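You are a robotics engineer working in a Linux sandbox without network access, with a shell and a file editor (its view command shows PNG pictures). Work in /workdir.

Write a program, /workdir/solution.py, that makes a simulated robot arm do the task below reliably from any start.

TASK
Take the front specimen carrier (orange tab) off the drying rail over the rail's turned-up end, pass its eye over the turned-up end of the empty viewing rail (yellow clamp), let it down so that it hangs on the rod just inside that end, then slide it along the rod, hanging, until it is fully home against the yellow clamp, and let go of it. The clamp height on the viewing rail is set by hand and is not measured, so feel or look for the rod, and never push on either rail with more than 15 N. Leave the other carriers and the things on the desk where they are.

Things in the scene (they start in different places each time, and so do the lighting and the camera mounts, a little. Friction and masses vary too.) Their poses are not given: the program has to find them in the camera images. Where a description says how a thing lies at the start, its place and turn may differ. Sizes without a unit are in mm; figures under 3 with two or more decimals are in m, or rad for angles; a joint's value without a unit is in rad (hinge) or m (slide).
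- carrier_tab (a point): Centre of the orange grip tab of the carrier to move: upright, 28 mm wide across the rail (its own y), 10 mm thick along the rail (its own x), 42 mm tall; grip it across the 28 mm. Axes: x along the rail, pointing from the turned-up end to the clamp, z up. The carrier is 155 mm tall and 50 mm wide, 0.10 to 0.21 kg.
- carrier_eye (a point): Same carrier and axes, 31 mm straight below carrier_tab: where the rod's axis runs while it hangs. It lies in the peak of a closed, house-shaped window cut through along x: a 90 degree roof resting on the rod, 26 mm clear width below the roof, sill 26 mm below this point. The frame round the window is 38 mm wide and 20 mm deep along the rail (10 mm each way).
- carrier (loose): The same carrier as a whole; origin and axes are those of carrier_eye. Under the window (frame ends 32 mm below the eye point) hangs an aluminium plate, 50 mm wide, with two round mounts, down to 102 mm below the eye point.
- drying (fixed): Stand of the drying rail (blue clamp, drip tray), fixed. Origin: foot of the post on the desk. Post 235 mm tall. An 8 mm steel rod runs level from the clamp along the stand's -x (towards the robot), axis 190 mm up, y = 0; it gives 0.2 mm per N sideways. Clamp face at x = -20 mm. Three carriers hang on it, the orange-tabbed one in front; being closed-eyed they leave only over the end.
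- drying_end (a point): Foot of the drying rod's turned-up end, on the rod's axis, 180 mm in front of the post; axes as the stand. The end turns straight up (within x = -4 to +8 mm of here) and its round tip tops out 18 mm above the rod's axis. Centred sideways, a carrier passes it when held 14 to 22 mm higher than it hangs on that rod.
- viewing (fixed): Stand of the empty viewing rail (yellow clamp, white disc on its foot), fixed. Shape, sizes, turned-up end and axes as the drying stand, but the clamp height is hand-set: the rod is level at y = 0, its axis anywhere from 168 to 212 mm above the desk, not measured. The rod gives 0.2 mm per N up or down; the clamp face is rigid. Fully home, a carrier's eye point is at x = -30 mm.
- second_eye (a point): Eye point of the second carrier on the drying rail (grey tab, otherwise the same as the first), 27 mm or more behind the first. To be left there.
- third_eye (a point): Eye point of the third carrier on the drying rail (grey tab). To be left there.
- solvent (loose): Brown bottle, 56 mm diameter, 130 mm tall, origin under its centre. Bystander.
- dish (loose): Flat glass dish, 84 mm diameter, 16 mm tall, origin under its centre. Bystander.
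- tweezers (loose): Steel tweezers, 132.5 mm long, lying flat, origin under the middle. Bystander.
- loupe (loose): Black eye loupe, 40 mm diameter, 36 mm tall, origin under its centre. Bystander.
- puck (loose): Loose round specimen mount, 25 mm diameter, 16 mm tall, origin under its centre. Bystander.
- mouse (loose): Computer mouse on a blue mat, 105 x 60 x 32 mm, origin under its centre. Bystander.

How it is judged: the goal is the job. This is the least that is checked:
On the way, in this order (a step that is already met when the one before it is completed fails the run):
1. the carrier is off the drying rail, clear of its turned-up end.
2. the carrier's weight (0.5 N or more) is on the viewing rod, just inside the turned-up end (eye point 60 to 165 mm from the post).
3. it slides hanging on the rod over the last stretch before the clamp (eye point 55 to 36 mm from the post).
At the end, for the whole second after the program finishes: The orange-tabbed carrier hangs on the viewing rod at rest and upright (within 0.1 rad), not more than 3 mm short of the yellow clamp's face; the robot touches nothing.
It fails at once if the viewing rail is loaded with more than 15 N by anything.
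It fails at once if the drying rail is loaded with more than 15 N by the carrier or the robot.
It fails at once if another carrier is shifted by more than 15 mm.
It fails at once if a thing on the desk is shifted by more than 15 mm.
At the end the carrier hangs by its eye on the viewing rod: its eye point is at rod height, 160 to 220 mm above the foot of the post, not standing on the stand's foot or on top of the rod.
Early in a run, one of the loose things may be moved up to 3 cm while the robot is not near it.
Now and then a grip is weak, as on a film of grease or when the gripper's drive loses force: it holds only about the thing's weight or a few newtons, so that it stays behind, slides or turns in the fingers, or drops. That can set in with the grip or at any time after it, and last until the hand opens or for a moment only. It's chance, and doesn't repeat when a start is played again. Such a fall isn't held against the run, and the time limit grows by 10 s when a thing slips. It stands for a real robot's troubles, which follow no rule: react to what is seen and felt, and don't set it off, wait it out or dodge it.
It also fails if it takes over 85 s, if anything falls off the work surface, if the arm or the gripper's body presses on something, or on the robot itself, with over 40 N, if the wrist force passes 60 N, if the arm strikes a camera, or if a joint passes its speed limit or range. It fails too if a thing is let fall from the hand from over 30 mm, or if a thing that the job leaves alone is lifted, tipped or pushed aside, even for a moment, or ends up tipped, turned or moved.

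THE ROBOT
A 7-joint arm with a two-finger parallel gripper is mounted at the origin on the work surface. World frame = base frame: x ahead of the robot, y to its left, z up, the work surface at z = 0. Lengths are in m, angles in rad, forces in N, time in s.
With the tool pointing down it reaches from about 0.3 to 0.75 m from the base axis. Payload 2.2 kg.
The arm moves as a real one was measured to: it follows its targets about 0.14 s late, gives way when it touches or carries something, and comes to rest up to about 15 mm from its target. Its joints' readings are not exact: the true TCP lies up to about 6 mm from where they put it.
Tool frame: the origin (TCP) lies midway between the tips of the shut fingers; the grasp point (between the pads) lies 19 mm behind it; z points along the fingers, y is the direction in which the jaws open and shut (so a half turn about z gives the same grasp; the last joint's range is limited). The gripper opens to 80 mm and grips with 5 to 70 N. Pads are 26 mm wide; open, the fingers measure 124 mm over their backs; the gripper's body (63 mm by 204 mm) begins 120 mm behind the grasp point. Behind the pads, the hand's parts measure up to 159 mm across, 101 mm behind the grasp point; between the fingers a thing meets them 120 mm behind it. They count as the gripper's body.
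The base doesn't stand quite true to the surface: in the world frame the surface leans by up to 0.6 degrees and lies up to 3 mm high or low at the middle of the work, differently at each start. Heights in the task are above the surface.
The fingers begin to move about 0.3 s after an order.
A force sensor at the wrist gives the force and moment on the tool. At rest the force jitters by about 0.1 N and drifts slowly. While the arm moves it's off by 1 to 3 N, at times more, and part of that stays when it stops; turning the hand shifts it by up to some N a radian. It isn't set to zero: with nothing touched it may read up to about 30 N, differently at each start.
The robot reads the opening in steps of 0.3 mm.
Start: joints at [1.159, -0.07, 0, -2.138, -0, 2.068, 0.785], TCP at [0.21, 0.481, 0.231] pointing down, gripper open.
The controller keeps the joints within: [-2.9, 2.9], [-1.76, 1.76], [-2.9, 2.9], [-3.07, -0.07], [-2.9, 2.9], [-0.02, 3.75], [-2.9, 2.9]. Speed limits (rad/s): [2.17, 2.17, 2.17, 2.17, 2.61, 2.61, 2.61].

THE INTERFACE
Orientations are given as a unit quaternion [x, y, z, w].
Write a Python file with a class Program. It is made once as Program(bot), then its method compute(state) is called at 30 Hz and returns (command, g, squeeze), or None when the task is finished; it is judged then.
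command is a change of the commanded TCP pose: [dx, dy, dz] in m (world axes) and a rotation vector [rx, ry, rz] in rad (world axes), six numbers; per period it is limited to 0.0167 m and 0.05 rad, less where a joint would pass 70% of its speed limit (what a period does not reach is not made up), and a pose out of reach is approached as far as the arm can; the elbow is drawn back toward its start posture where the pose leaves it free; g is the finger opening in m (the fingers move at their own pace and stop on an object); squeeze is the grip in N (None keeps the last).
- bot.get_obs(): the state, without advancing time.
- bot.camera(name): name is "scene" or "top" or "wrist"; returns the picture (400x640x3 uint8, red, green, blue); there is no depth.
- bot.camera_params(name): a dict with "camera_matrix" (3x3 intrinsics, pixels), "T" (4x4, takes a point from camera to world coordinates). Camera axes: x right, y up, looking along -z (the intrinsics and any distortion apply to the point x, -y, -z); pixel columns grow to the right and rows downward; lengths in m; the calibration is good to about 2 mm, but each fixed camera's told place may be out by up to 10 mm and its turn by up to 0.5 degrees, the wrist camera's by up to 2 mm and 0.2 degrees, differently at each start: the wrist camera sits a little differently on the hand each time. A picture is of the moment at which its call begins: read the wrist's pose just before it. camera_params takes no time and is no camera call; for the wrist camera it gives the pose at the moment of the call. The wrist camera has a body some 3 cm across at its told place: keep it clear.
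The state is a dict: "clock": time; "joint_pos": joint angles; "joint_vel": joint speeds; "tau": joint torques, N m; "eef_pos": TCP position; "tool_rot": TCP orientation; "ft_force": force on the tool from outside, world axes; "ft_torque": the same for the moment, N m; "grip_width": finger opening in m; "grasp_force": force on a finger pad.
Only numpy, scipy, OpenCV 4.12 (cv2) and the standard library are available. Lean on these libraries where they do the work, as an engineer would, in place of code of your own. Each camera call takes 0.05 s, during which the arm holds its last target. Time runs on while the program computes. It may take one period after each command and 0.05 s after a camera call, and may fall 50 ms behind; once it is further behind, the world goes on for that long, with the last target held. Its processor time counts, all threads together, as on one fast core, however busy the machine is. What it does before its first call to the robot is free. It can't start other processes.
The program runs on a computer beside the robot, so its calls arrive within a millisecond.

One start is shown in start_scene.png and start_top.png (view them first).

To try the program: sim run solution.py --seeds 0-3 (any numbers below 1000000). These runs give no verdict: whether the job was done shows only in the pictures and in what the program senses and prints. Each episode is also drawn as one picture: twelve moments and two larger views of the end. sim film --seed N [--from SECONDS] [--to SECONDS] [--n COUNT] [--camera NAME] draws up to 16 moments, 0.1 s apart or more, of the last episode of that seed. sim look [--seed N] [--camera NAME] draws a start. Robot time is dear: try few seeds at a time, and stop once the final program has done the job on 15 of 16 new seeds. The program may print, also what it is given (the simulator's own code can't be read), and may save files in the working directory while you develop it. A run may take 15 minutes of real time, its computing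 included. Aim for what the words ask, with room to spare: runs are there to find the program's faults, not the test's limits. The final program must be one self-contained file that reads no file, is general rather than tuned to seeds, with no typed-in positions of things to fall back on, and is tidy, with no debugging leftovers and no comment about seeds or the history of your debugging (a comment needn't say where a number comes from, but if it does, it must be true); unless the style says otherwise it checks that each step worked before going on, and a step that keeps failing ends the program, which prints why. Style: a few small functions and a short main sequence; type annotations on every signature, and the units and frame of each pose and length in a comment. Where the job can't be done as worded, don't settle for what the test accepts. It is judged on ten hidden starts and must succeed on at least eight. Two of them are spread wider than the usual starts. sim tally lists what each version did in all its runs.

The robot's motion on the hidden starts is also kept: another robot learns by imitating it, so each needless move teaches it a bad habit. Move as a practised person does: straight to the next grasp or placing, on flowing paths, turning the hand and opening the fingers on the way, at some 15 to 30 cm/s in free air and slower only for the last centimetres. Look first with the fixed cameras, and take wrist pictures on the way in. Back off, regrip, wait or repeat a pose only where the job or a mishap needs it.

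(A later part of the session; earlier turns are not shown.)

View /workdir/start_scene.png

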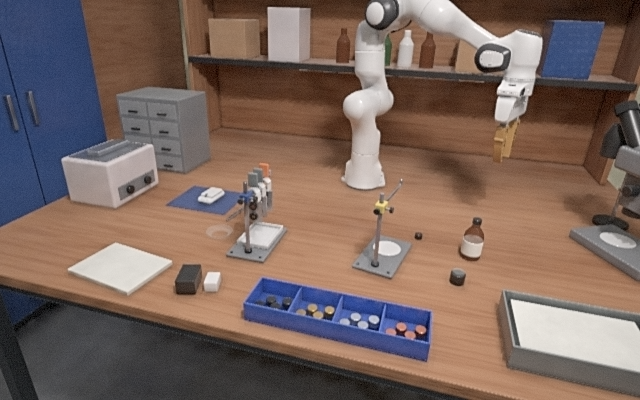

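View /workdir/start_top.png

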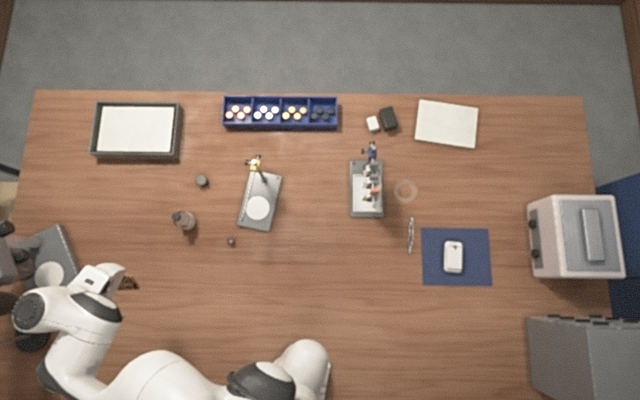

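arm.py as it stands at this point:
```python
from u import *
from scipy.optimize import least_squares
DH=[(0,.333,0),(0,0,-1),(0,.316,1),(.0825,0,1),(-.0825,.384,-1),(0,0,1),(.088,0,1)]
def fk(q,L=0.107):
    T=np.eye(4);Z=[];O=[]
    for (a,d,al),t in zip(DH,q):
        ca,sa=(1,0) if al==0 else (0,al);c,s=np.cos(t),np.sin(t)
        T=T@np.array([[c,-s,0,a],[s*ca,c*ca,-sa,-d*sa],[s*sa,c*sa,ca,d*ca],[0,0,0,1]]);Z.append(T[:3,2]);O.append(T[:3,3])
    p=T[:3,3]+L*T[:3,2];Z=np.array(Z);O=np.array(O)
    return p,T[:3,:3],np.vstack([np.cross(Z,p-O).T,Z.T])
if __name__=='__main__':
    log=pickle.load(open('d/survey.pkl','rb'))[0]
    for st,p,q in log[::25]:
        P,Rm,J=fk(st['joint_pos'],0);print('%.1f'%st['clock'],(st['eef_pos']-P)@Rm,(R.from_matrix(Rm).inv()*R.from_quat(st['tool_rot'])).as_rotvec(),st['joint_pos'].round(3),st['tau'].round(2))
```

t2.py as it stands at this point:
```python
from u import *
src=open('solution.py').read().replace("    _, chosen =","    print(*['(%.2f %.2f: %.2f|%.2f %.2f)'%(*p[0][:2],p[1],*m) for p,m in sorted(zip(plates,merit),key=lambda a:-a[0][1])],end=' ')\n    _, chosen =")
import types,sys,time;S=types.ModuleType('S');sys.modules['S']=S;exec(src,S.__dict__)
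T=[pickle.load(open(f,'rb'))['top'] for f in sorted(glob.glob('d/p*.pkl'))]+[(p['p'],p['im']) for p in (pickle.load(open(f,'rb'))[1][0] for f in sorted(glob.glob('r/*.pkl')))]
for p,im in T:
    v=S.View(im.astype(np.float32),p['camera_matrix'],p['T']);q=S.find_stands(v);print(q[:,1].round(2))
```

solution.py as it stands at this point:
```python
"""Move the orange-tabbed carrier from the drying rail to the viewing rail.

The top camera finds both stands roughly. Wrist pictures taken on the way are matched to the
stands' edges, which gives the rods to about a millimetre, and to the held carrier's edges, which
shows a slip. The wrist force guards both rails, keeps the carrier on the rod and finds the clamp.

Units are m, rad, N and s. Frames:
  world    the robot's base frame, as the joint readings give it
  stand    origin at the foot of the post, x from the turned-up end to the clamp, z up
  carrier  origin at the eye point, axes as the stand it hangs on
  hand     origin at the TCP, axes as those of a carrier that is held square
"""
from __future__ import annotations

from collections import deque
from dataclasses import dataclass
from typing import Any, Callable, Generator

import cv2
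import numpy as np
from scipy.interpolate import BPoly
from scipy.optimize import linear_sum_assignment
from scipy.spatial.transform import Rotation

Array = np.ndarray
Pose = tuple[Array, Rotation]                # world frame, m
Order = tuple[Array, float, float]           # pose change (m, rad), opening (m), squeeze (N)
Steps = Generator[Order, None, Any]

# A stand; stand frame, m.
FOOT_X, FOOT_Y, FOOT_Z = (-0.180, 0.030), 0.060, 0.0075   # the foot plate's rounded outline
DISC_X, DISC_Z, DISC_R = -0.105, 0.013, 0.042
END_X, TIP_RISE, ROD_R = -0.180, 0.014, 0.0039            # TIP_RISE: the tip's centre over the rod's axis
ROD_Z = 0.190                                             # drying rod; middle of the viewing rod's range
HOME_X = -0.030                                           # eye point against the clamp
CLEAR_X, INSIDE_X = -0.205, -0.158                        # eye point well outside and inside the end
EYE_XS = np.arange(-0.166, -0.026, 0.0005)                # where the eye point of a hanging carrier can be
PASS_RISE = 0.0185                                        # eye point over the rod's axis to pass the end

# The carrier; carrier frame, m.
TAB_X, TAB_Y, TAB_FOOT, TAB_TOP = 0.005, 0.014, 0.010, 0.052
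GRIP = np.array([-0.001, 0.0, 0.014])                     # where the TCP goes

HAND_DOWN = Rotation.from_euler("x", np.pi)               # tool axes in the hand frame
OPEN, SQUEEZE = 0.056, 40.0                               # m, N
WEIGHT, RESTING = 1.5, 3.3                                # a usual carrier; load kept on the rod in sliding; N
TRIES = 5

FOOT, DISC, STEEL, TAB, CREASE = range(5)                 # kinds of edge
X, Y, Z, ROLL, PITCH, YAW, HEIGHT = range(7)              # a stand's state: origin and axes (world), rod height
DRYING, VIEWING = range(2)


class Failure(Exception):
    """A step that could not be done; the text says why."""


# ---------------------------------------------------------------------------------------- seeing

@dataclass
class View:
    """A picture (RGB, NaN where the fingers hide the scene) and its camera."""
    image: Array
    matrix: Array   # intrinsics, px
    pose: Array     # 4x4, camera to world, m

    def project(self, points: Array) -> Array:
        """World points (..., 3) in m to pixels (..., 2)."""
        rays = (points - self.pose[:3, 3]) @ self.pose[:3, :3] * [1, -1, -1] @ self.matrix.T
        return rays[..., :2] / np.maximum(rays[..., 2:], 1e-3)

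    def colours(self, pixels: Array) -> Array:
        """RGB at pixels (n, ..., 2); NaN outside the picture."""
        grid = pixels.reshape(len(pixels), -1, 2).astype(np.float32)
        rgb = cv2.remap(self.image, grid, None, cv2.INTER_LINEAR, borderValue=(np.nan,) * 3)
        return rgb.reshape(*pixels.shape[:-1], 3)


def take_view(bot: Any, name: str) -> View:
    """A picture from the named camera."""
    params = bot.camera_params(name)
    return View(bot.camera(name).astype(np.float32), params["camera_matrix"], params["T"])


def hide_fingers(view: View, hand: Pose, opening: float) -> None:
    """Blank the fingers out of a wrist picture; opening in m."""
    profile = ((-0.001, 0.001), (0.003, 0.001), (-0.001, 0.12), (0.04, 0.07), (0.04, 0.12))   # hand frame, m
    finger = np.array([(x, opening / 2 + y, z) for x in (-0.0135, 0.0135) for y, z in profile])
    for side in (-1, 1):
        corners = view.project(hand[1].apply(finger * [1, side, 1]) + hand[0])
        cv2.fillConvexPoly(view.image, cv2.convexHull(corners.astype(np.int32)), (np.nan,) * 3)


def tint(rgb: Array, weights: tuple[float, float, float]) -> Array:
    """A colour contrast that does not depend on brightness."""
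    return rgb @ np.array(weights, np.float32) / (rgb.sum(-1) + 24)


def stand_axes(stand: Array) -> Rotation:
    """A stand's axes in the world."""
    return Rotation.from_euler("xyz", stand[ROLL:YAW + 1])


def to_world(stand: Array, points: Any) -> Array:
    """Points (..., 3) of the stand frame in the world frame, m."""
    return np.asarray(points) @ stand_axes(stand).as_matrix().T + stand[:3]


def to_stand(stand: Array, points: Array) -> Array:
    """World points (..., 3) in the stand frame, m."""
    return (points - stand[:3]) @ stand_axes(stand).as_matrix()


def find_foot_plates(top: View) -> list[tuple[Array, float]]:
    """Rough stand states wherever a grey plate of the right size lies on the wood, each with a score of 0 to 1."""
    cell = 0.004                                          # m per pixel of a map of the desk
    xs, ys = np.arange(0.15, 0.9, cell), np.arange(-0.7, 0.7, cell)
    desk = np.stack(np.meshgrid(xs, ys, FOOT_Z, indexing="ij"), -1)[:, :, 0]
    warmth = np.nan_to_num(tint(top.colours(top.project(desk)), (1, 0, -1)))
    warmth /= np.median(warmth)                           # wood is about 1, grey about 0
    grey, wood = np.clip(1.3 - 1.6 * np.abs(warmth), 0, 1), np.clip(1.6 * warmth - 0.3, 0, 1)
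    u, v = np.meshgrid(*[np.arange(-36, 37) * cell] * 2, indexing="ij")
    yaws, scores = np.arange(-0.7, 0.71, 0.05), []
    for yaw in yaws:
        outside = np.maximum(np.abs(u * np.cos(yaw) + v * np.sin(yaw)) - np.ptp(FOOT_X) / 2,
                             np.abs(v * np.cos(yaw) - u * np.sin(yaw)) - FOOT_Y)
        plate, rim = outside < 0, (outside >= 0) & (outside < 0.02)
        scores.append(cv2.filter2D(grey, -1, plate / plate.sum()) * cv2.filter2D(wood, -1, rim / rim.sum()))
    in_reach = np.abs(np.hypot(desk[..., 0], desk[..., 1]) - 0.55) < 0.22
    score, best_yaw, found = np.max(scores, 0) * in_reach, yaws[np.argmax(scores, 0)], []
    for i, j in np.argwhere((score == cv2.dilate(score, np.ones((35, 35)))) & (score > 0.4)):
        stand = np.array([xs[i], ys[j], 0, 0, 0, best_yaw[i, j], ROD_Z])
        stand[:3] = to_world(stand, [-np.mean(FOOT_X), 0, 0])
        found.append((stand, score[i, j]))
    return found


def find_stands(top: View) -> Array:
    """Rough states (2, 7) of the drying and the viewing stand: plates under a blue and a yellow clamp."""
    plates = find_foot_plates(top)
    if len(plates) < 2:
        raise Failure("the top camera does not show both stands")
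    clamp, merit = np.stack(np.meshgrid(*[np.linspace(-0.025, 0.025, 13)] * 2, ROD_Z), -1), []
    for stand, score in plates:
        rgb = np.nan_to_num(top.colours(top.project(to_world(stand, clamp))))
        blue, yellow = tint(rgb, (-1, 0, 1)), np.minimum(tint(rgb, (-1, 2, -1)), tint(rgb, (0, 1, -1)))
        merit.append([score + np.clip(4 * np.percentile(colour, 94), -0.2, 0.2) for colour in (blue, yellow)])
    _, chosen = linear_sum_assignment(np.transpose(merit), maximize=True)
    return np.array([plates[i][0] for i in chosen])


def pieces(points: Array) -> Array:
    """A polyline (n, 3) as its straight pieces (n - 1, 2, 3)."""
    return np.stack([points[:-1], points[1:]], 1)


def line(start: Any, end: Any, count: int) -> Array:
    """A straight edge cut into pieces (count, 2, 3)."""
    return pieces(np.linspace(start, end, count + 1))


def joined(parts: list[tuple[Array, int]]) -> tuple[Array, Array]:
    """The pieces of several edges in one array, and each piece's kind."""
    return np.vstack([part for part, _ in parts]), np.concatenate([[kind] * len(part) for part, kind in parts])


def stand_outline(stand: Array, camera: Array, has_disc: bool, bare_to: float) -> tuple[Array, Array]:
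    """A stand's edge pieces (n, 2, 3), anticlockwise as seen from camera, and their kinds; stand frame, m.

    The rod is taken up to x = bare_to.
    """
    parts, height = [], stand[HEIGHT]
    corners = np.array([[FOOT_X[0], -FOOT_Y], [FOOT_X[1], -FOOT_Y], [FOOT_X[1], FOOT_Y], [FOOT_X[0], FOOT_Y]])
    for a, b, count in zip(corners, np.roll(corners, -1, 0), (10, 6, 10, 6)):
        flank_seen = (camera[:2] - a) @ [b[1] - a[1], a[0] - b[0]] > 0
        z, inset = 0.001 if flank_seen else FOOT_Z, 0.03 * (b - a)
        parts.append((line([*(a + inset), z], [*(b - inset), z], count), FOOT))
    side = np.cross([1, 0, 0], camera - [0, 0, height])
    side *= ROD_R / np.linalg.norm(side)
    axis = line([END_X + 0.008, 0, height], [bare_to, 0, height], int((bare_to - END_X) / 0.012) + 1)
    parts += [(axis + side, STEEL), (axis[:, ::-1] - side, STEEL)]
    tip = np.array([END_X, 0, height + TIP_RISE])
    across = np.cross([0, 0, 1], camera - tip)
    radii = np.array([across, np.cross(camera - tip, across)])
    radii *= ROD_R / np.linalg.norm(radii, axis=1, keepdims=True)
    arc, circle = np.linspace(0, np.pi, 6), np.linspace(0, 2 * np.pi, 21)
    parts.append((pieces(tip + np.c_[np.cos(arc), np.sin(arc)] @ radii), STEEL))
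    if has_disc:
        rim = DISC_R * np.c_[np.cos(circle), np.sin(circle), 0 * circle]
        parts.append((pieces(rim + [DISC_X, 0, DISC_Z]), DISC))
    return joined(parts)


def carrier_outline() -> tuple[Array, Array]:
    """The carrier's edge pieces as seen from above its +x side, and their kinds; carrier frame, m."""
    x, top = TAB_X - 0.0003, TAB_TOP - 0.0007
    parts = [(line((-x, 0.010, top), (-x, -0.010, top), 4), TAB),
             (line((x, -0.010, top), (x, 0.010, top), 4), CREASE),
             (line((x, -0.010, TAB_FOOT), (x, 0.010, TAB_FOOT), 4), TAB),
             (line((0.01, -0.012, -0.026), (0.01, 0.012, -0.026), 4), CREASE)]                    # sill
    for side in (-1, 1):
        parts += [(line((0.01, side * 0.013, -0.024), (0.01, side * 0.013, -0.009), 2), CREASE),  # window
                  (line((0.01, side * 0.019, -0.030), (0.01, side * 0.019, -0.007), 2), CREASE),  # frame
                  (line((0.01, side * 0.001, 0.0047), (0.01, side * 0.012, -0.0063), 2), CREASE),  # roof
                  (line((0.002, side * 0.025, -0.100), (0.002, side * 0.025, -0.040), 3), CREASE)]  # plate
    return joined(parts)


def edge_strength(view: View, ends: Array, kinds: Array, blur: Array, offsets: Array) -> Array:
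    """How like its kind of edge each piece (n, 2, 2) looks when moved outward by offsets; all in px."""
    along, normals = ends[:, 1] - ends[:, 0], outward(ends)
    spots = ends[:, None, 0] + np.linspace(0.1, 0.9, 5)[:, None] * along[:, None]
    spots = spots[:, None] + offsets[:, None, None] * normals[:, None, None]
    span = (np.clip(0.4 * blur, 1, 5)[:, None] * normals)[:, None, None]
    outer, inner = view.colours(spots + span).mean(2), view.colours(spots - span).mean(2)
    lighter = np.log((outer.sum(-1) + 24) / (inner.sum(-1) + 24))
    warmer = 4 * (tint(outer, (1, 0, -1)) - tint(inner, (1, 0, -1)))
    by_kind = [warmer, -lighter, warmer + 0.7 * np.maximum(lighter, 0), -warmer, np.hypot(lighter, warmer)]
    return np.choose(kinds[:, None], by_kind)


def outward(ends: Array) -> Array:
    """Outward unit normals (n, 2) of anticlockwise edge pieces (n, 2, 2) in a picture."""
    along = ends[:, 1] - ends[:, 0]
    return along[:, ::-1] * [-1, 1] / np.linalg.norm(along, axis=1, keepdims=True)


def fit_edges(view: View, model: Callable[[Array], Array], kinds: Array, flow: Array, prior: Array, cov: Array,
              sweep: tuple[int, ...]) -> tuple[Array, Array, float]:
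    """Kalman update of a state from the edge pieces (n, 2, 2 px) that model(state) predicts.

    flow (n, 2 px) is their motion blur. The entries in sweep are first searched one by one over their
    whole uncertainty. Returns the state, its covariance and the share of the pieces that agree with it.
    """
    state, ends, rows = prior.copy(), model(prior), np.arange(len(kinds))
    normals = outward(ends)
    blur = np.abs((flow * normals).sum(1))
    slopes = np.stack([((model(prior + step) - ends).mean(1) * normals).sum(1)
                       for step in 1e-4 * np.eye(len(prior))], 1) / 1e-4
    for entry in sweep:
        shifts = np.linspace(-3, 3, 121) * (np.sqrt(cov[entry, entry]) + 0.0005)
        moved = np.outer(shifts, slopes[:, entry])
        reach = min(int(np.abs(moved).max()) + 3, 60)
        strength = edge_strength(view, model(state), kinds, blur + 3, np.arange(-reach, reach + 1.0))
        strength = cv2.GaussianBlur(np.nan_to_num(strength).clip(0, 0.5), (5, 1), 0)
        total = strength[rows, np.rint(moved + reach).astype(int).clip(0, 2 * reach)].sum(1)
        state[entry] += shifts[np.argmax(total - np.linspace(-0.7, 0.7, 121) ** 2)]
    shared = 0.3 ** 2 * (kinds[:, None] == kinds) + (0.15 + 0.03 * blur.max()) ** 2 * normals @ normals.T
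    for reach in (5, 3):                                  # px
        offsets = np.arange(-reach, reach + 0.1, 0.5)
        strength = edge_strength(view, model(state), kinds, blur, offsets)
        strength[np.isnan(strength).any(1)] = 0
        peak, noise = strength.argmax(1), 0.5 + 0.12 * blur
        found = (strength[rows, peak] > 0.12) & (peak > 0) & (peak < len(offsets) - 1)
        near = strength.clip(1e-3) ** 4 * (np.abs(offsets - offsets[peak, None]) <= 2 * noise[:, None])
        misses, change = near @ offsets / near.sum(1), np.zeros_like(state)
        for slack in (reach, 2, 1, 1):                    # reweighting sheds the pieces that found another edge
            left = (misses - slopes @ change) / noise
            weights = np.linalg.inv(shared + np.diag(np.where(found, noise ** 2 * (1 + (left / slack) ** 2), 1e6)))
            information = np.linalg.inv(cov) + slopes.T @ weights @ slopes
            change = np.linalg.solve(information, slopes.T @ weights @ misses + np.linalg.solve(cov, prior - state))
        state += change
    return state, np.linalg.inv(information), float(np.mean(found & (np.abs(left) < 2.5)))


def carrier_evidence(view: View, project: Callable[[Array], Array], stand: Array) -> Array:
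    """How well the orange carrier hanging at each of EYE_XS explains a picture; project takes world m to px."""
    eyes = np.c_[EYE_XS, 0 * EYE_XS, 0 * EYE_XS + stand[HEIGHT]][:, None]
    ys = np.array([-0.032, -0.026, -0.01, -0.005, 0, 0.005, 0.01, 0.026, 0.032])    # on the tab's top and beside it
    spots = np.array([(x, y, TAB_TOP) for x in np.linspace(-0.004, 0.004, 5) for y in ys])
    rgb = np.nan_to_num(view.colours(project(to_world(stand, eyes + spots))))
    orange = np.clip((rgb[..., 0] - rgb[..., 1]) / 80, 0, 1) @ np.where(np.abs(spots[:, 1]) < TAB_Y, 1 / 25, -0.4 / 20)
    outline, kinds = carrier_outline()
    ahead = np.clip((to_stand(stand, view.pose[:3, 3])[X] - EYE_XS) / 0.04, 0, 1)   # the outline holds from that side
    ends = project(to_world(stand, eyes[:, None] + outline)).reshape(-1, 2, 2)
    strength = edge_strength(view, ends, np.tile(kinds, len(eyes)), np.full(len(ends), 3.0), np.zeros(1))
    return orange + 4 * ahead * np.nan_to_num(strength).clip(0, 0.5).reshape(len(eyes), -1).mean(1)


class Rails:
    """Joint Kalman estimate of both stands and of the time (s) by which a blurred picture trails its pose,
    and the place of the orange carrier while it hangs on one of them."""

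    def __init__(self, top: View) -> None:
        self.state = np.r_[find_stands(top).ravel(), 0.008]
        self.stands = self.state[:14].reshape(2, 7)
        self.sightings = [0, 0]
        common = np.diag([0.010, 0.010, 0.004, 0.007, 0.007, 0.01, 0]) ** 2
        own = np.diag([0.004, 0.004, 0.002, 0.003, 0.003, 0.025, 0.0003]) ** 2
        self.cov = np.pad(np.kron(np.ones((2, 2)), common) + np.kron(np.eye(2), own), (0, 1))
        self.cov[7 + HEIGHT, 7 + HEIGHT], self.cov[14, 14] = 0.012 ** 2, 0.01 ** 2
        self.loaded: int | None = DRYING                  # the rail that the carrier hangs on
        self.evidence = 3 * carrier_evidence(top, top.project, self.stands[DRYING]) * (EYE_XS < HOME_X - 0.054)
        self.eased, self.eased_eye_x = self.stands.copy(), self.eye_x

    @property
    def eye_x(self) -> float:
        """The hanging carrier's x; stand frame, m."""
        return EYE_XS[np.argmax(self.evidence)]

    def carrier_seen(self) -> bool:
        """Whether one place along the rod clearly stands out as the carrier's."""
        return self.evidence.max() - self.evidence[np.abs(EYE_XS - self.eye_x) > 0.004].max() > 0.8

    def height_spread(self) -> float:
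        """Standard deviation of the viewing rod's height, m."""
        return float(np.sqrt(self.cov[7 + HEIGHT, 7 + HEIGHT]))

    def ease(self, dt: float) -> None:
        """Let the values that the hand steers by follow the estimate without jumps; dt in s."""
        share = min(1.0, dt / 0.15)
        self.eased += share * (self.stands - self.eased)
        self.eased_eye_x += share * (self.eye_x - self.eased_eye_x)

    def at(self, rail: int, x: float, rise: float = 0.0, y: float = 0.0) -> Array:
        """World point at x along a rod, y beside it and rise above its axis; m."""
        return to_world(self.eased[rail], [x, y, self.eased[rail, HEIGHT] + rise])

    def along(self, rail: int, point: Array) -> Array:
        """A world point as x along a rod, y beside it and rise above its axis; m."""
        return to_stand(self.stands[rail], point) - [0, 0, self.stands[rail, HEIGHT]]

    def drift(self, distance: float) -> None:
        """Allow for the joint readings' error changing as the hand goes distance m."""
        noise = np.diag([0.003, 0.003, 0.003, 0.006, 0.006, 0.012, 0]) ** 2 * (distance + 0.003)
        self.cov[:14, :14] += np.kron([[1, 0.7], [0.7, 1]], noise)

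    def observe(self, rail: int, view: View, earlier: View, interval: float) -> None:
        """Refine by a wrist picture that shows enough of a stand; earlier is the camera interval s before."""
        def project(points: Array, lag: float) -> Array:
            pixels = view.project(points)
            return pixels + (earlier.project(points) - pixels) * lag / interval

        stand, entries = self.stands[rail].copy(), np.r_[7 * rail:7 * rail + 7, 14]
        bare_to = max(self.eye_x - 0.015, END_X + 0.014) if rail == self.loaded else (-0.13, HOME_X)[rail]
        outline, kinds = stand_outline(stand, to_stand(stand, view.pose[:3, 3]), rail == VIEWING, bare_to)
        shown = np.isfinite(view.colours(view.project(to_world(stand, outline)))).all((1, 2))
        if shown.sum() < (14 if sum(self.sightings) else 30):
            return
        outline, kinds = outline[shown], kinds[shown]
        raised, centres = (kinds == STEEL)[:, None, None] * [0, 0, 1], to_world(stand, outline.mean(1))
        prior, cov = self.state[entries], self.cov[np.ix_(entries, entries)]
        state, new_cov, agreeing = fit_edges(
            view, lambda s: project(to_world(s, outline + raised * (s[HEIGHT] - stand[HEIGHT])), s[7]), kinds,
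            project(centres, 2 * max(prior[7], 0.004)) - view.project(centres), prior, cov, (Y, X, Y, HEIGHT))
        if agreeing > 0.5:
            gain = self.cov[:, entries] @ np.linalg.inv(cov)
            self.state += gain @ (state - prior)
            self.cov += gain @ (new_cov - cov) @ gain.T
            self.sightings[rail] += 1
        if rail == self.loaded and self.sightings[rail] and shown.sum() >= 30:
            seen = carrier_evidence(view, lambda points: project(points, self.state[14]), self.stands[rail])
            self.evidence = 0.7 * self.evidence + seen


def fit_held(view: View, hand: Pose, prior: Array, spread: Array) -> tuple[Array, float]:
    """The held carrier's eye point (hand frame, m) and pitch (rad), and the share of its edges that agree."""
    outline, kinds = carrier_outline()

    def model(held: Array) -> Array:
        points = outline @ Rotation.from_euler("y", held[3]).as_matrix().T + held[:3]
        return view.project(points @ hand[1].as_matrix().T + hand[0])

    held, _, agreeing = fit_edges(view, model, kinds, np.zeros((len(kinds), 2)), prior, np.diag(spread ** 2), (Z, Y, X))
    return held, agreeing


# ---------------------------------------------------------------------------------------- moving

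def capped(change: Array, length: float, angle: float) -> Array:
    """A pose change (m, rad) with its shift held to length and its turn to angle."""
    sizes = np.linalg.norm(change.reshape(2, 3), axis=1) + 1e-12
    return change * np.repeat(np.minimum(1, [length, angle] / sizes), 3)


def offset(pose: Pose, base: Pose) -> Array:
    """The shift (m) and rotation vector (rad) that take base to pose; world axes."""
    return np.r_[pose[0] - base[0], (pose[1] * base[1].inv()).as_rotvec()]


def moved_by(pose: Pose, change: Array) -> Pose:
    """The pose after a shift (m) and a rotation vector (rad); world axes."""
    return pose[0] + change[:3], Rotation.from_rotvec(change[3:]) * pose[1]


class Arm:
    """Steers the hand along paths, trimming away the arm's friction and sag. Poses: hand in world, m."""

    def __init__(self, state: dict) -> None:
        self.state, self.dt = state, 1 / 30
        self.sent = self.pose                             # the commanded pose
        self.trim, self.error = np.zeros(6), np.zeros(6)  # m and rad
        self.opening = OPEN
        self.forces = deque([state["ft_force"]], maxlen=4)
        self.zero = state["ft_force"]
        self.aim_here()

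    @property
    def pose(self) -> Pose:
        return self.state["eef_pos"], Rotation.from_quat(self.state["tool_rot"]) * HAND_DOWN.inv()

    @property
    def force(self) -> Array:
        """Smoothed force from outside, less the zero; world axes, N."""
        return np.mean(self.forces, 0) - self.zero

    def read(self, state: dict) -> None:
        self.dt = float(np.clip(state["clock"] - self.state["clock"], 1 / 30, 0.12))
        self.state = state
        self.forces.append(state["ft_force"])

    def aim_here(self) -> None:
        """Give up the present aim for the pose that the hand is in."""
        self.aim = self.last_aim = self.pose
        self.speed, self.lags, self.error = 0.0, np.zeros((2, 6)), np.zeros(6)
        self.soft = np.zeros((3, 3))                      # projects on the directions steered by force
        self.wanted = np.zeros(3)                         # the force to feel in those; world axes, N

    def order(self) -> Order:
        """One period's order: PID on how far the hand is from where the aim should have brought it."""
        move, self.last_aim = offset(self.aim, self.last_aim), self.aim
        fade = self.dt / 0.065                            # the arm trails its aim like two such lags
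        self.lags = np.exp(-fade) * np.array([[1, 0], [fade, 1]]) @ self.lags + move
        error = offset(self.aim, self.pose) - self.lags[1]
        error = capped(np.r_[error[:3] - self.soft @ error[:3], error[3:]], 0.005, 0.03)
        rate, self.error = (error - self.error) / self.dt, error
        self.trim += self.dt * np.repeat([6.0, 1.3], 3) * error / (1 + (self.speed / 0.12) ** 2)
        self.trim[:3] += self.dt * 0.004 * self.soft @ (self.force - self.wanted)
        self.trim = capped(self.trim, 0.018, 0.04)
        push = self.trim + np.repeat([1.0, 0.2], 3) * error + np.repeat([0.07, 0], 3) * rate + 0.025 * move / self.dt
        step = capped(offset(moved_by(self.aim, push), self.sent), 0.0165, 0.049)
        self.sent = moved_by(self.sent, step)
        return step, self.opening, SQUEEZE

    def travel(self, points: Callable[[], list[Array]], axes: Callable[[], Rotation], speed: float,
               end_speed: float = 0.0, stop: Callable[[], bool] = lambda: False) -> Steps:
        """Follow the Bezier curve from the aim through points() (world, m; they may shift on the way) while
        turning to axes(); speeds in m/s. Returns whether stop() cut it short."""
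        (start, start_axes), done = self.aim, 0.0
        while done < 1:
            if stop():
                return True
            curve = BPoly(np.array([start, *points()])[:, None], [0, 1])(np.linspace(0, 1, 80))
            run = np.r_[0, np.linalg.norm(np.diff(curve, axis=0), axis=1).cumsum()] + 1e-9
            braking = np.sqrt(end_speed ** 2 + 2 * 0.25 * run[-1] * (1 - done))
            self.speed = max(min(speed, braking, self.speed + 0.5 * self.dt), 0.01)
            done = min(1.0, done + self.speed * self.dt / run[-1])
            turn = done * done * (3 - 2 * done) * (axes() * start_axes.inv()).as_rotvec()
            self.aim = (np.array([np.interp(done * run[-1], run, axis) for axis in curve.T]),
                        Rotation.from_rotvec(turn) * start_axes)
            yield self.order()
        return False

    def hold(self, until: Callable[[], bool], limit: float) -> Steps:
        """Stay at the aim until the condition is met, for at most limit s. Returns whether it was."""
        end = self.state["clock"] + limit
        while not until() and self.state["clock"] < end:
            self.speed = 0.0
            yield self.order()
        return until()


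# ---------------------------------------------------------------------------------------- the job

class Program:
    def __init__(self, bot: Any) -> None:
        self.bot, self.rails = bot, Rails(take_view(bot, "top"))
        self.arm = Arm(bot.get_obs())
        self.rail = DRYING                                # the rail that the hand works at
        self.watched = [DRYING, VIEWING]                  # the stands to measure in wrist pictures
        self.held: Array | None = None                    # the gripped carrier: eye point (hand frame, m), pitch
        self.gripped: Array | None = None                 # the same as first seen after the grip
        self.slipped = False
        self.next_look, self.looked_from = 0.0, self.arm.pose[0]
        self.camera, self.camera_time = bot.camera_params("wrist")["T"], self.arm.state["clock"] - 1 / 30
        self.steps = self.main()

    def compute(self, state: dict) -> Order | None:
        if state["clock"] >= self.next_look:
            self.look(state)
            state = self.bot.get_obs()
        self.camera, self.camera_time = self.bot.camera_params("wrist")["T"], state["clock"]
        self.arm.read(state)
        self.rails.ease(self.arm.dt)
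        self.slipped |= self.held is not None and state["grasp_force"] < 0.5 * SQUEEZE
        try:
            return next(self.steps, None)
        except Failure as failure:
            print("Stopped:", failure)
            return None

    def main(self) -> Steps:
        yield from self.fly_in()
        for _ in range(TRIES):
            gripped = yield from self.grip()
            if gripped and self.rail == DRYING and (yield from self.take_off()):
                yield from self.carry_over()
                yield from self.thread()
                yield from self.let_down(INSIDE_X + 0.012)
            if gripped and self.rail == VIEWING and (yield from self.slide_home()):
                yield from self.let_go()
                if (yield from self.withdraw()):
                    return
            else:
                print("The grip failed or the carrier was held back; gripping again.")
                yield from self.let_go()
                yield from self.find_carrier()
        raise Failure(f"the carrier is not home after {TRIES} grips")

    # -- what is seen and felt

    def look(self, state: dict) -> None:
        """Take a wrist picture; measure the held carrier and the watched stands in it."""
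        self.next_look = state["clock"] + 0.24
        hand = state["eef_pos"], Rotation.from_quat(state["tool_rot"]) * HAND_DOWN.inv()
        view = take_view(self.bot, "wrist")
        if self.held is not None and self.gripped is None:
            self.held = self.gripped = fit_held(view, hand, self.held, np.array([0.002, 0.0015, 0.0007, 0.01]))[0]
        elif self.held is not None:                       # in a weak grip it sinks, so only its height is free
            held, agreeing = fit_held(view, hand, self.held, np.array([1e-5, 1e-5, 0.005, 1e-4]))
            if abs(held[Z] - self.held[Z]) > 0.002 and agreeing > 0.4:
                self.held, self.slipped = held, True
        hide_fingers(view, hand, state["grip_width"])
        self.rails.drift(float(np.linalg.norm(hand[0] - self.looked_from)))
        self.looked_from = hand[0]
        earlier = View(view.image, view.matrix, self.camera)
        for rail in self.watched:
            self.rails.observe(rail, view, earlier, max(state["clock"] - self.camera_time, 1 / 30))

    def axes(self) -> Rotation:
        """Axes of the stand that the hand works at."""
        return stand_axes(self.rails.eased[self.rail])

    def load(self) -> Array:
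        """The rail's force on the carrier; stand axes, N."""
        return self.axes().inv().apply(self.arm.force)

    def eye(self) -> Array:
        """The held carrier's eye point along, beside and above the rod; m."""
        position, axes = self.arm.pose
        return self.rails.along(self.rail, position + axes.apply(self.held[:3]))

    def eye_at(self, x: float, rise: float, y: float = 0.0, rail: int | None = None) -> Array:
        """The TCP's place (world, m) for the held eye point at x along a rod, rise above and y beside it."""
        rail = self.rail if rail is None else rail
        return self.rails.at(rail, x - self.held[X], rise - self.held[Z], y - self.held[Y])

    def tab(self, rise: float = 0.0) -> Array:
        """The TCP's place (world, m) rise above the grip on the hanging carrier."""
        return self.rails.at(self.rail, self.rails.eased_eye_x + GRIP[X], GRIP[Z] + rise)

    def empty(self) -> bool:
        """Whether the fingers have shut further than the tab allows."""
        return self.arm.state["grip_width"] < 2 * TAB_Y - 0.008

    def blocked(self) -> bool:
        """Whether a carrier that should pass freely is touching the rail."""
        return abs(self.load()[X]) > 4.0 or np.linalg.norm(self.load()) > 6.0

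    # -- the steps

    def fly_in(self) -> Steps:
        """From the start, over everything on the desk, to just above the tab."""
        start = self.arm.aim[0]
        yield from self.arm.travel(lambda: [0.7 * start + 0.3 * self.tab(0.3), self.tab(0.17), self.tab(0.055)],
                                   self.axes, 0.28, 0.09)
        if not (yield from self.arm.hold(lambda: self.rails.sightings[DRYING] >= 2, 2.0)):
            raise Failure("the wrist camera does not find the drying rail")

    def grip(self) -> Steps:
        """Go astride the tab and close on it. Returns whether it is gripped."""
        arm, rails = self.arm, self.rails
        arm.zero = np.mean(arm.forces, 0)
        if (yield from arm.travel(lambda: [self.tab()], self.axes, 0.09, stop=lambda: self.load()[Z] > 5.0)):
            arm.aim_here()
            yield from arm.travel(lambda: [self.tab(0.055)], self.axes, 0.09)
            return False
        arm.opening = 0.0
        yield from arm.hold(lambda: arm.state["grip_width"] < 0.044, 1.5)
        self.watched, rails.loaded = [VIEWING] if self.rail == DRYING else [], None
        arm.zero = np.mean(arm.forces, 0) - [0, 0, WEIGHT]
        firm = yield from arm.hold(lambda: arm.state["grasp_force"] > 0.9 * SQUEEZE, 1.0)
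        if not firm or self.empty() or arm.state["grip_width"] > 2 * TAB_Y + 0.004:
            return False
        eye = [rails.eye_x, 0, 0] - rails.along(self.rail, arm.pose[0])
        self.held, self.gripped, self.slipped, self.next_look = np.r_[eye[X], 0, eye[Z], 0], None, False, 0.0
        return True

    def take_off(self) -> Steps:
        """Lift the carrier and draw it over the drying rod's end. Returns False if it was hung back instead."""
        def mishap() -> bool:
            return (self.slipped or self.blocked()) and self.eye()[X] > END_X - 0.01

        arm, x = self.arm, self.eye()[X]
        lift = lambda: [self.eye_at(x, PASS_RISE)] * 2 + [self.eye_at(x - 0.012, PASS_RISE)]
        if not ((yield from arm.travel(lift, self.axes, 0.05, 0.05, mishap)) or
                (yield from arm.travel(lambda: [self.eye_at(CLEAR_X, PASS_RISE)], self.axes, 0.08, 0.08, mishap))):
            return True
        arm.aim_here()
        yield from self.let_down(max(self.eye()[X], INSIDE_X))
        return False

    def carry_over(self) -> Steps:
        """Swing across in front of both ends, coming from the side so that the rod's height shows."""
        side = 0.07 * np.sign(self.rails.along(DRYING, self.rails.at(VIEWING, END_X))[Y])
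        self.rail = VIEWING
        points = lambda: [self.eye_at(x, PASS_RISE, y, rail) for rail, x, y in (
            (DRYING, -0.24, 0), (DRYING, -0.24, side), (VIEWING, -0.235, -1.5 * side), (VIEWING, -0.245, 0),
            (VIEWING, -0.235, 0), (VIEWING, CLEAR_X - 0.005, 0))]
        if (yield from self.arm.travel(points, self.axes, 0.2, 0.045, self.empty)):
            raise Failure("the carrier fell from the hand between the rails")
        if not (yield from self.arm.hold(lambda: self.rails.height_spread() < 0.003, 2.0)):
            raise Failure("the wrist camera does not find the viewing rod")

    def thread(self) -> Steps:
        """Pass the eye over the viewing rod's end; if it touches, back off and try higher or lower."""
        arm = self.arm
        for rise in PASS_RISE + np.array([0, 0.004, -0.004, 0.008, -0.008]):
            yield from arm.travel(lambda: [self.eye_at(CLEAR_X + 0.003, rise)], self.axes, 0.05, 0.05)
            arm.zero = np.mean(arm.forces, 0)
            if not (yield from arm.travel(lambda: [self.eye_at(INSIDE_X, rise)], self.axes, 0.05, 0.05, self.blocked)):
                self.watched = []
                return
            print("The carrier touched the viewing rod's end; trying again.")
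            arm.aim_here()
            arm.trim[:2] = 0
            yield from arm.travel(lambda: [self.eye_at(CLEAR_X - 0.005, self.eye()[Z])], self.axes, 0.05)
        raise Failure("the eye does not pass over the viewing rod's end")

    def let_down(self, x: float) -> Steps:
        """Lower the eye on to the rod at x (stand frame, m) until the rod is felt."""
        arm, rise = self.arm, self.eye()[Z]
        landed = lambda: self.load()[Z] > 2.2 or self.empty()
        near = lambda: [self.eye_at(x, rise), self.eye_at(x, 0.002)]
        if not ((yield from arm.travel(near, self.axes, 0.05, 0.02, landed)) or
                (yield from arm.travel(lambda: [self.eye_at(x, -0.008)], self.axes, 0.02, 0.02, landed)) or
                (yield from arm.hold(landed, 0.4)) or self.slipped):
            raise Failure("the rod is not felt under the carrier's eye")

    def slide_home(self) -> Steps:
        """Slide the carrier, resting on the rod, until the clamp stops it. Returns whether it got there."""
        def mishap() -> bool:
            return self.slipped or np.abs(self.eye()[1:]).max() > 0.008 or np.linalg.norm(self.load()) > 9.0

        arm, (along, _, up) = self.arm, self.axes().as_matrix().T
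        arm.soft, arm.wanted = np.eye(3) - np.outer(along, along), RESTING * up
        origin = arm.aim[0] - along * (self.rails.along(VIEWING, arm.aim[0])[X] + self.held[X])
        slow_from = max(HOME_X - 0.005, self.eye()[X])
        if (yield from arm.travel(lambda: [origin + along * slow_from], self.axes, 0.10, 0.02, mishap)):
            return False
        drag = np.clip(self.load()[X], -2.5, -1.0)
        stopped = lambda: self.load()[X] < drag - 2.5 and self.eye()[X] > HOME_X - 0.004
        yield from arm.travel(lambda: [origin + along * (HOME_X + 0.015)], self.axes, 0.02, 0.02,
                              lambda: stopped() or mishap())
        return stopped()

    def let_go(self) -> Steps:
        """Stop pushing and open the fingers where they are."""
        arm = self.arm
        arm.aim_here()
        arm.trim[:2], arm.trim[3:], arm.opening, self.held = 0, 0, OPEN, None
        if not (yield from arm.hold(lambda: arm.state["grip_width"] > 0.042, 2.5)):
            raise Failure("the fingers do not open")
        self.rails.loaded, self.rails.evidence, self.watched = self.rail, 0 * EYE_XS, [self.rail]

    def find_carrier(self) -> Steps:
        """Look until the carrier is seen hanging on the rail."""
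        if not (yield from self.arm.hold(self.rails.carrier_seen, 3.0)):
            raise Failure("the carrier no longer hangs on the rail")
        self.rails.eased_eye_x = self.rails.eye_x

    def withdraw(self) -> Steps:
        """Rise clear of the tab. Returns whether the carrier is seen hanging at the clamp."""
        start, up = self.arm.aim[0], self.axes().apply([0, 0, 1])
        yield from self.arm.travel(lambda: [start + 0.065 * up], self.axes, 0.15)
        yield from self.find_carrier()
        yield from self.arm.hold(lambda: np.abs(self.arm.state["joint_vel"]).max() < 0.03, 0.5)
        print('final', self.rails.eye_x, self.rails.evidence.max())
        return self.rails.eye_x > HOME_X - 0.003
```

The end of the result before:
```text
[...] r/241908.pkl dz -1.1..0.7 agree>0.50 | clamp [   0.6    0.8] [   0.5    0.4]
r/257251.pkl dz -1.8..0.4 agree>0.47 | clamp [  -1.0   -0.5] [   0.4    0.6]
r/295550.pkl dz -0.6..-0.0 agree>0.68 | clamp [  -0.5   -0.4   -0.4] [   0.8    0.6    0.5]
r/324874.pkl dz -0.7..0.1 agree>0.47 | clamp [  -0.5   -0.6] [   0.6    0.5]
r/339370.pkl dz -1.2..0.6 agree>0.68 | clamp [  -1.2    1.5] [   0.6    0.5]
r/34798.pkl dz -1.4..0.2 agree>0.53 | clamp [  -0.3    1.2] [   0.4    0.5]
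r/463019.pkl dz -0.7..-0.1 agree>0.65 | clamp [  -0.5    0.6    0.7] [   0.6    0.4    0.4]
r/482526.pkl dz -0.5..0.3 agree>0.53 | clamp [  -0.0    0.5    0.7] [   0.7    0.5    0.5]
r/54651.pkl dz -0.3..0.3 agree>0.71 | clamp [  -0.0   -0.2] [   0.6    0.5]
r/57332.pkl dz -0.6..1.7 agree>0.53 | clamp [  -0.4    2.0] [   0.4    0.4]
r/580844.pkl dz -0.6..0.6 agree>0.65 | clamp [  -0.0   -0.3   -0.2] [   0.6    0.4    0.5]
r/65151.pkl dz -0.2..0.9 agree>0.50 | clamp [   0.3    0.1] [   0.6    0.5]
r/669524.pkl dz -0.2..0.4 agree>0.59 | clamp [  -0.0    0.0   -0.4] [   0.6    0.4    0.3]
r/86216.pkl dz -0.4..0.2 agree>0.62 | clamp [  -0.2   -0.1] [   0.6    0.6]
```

```bash
cd /workdir; python3 - <<'E'
s=open('solution.py').read()
def cut(a,b,new=''):
    global s
    i=s.index(a);j=s.index(b,i) if b else len(s);s=s[:i]+new+s[j:]
cut("    in_reach =","    for i, j in np.argwhere",'''    x, y = desk[..., 0], desk[..., 1]
    workable = (np.abs(np.hypot(x, y) - 0.55) < 0.22) & (np.abs(y) < x)       # within reach and ahead of the robot
    score, best_yaw, found = np.max(scores, 0) * workable, yaws[np.argmax(scores, 0)], []
''')
s=s.replace("np.arange(0.15, 0.9, cell), np.arange(-0.7, 0.7, cell)","np.arange(0.2, 0.9, cell), np.arange(-0.62, 0.62, cell)")
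cut("    def main(self)","    # -- what is seen",'''    def main(self) -> Steps:
        yield from self.fly_in()
        for _ in range(TRIES):
            gripped = yield from self.grip()
            if gripped and self.rail == DRYING and (yield from self.take_off()):
                yield from self.carry_over()
                yield from self.thread()
                yield from self.let_down(INSIDE_X + 0.012)
            at_clamp = gripped and self.rail == VIEWING and (yield from self.slide_home())
            yield from self.let_go()
            if at_clamp:
                yield from self.withdraw()
            yield from self.find_carrier()
            if at_clamp and self.rails.eye_x > HOME_X - 0.0025:
                print("The carrier hangs against the yellow clamp.")
                return
            print("The grip was weak or the carrier was held back; gripping again.")
        raise Failure(f"the carrier is not home after {TRIES} grips")

''')
cut("        if self.held is not None and self.gripped is None","        hide_fingers(view",'''        if self.held is not None:
            self.watch_carrier(view, hand)
''')
s=s.replace('''    def axes(self)''','''    def watch_carrier(self, view: View, hand: Pose) -> None:
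        """Measure how the carrier sits in a new grip; after that, notice if it sinks, as it does in a weak one."""
        if self.new_grip:
            self.held, _ = fit_held(view, hand, self.held, np.array([0.002, 0.0015, 0.0007, 0.01]))
            self.new_grip = False
        elif self.eye()[X] < HOME_X - 0.015:              # nearer, the clamp hides it
            held, agreeing = fit_held(view, hand, self.held, np.array([1e-5, 1e-5, 0.005, 1e-4]))
            if abs(held[Z] - self.held[Z]) > (0.001 if self.slipped else 0.003) and agreeing > 0.4:
                self.held, self.slipped = held, True

    def axes(self)''')
s=s.replace('''        self.gripped: Array | None = None                 # the same as first seen after the grip
        self.slipped = False
''','''        self.new_grip = self.slipped = False
''').replace('''        self.held, self.gripped, self.slipped, self.next_look = np.r_[eye[X], 0, eye[Z], 0], None, False, 0.0
''','''        self.held, self.new_grip, self.slipped, self.next_look = np.r_[eye[X], 0, eye[Z], 0], True, False, 0.0
''').replace('''            return False
        arm.opening = 0.0''','''            return False
        yield from self.find_carrier()
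        arm.opening = 0.0''')
cut("        if (yield from arm.travel(lambda: [origin + along * slow_from]","    def let_go",'''        if not (yield from arm.travel(lambda: [origin + along * slow_from], self.axes, 0.10, 0.02, mishap)):
            drag = np.clip(self.load()[X], -2.5, -1.0)
            yield from arm.travel(lambda: [origin + along * (HOME_X + 0.012)], self.axes, 0.02, 0.02,
                                  lambda: mishap() or (near_home() and self.load()[X] < drag - 2.5))
        return near_home()

''')
s=s.replace('''        arm, (along, _, up) =''','''        def near_home() -> bool:
            return self.eye()[X] > HOME_X - 0.003

        arm, (along, _, up) =''')
cut("    def withdraw",None,'''    def withdraw(self) -> Steps:
        """Rise clear of the tab."""
        start, up = self.arm.aim[0], self.axes().apply([0, 0, 1])
        yield from self.arm.travel(lambda: [start + 0.07 * up], self.axes, 0.15)
        yield from self.arm.hold(lambda: np.abs(self.arm.state["joint_vel"]).max() < 0.03, 0.5)
''')
open('solution.py','w').write(s)
E
python3 t2.py | cut -c1-150 | awk 'NF>10' | head -20
cat > inj.py <<'E'
_I={'on':False,'done':False,'n':0}
def inject(s,o):
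    ph=s._log[-1]['ph'];e=s._log[-1]['eye'];c,g,q=o
    if MODE in('high','low') and ph.startswith('thread') and not _I['done']:
        _I['done']=True;s.rails.stands[1,6]+=.0075*(1 if MODE=='high' else -1);s.watched=[]
    trig={'tip':lambda:ph.startswith('take') and e[0]<-.152,'slide':lambda:ph.startswith('slide') and e[0]>-.135,'sink':lambda:ph.startswith('carry') and e[0]<-.22,'grease':lambda:ph.startswith('slide') and e[0]>-.14}.get(MODE)
    if trig and not _I['done'] and e is not None and trig(): _I.update(on=True,done=True)
    if _I['on']:
        _I['n']+=1
        if g>.04 or (MODE=='sink' and _I['n']>2): _I['on']=False
        else: g=.0295
    return c,g,q
if MODE=='grease':
    _c=Program.compute
    def _cc(s,st):
        if _I['on']: st=dict(st,grasp_force=40.);_g=s.bot.get_obs;s.bot.get_obs=lambda:dict(_g(),grasp_force=40.) if _I['on'] else _g()
        return _c(s,st)
    Program.compute=_cc
E
i=40; for m in high low tip slide sink grease; do (cat solution.py hook.py; echo "MODE='$m'"; cat inj.py) > dev_$m.py; echo == $m; sim run dev_$m.py --seeds $i | grep -v -e printed: | sed 's/(forces smoothed.*limit)//'; i=$((i+1)); done
```

```text
(0.66 -0.08: 0.90|0.70 1.10) (0.65 0.15: 0.79|0.99 0.77) [ 0.15 -0.08]
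(0.63 -0.21: 0.91|0.71 0.97) (0.61 0.03: 0.81|1.01 0.79) [ 0.03 -0.21]
(0.58 -0.11: 0.90|0.79 1.10) (0.57 0.22: 0.82|1.02 0.76) [ 0.22 -0.11]
(0.64 -0.24: 0.90|0.70 1.10) (0.67 0.07: 0.80|1.00 0.71) [ 0.07 -0.24]
(0.60 -0.04: 0.87|0.72 0.98) (0.57 0.21: 0.77|0.84 0.73) [ 0.21 -0.04]
(0.67 -0.16: 0.90|0.70 1.10) (0.64 0.19: 0.77|0.97 0.72) [ 0.19 -0.16]
(0.64 -0.26: 0.88|0.68 1.08) (0.67 0.03: 0.79|0.99 0.70) [ 0.03 -0.26]
(0.63 -0.14: 0.91|0.77 1.03) (0.63 0.13: 0.79|0.99 0.80) [ 0.13 -0.14]
(0.65 -0.09: 0.89|0.69 1.06) (0.65 0.27: 0.75|0.94 0.69) [ 0.27 -0.09]
(0.61 0.00: 0.91|0.71 1.02) (0.57 0.24: 0.81|1.01 0.74) [0.24 0.  ]
(0.69 -0.09: 0.88|0.68 0.94) (0.68 0.19: 0.79|0.99 0.70) [ 0.19 -0.09]
(0.64 -0.16: 0.90|0.70 1.02) (0.60 0.20: 0.78|0.98 0.76) [ 0.2  -0.16]
(0.60 -0.04: 0.87|0.72 0.98) (0.57 0.21: 0.77|0.83 0.72) [ 0.21 -0.04]
(0.64 -0.19: 0.91|0.71 0.99) (0.62 0.06: 0.79|0.99 0.75) [ 0.06 -0.19]
(0.68 -0.01: 0.84|0.64 0.93) (0.69 0.24: 0.67|0.67 0.64) [ 0.24 -0.01]
(0.58 -0.10: 0.89|0.69 0.98) (0.57 0.25: 0.78|0.93 0.78) [ 0.25 -0.1 ]
(0.58 -0.07: 0.90|0.76 1.01) (0.62 0.29: 0.76|0.96 0.71) [ 0.29 -0.07]
(0.67 -0.12: 0.89|0.69 0.99) (0.68 0.15: 0.78|0.98 0.70) [ 0.15 -0.12]
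(0.60 0.00: 0.90|0.78 1.06) (0.61 0.27: 0.76|0.96 0.69) [0.27 0.  ]
(0.63 -0.11: 0.89|0.69 1.02) (0.61 0.19: 0.76|0.86 0.68) [ 0.19 -0.11]
== high
seed 40: ran (11.77 s, 0.12 s of it while the program computed)
  peaks : {'wrist_N': 5.59, 'joint_speed': 0.27}
    Stopped: the rod is not felt under the carrier's eye
    LOG 89712 lag 10 held [  0.4   0.5 -13.2  -2.2] home [-1.456e+02  1.000e-01 -8.100e+00] slip None eye_x -131.5
    exit y 0.4..0.5 z 18.8..19.4 F 0.7 fz>0.1 | thread y 0.1..1.0 z 14.9..16.6 F 2.7 fz>-2.6 | slide -
seed 40 drawn, picture: /workdir/pics/film_56_40.png
1 run
== low
seed 41: ran (16.1 s, 0.12 s of it while the program computed)
  peaks : {'wrist_N': 5.19, 'joint_speed': 0.22}
    The grip was weak or the carrier was held back; gripping again.
    Stopped: the carrier no longer hangs on the rail
    LOG 193730 lag 2 held [  0.4  -0.8 -14.6  -0.1] home [-143.1    0.3    7.8] slip None eye_x -142.5
    exit y 1.1..2.6 z 18.4..19.3 F 0.7 fz>-0.3 | thread y -0.4..0.0 z 19.1..22.0 F 2.3 fz>-0.1 | slide -
seed 41 drawn, picture: /workdir/pics/film_57_41.png
1 run
== tip
seed 42: ran (11.52 s, 0.12 s of it while the program computed)
  peaks : {'wrist_N': 2.32, 'joint_speed': 0.22}
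    Stopped: the carrier no longer hangs on the rail
    LOG 377885 lag 0 held [  1.3  -0.  -13.9   1. ] home [-157.1    0.    -8. ] slip 5.0 eye_x -140.0
    exit y -1.5..1.7 z 16.2..23.0 F 1.6 fz>-0.5 | thread - | slide -
seed 42 drawn, picture: /workdir/pics/film_58_42.png
1 run
== slide
seed 43: ran (14.93 s, 0.12 s of it while the program computed)
  peaks : {'wrist_N': 6.13, 'joint_speed': 0.22}
    The grip was weak or the carrier was held back; gripping again.
    The carrier hangs against the yellow clamp.
    LOG 244587 lag 8 held [  1.8  -0.  -14.4   2.6] home [-29.6   0.8   0. ] slip 9.4 eye_x -30.5
    exit y 0.0..0.2 z 17.3..19.0 F 0.8 fz>-0.5 | thread y -0.5..-0.2 z 18.5..19.5 F 0.9 fz>-0.2 | slide y 0.4..1.0 z -2.0..0.6 F 4.9 fz>0.5
seed 43 drawn, picture: /workdir/pics/film_59_43.png
1 run
== sink
seed 44: ran (15.02 s, 0.11 s of it while the program computed)
  peaks : {'wrist_N': 6.19, 'joint_speed': 0.19}
    The grip was weak or the carrier was held back; gripping again.
    The carrier hangs against the yellow clamp.
    LOG 328094 lag 11 held [  1.4   0.2 -13.6   9.6] home [-29.7   0.2   0.9] slip 5.7 eye_x -30.0
    exit y 0.9..1.0 z 18.5..18.9 F 0.7 fz>-0.7 | thread y -1.0..-0.4 z 19.0..19.2 F 0.7 fz>-0.4 | slide y -0.1..0.4 z -0.7..1.1 F 4.7 fz>0.6
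seed 44 drawn, picture: /workdir/pics/film_60_44.png
1 run
== grease
seed 45: ran (15.17 s, 0.12 s of it while the program computed)
  peaks : {'wrist_N': 3.8, 'joint_speed': 0.23}
    Stopped: the carrier no longer hangs on the rail
    LOG 215967 lag 0 held [  0.8  -0.4 -14.9 -14.3] home [-42.5   0.5  -7.9] slip None eye_x -84.0
    exit y 1.4..2.0 z 18.4..18.9 F 0.5 fz>-0.2 | thread y -0.8..0.1 z 18.0..19.1 F 0.8 fz>0.1 | slide y 0.5..0.9 z -7.9..0.0 F 5.2 fz>1.2
seed 45 drawn, picture: /workdir/pics/film_61_45.png
1 run
```

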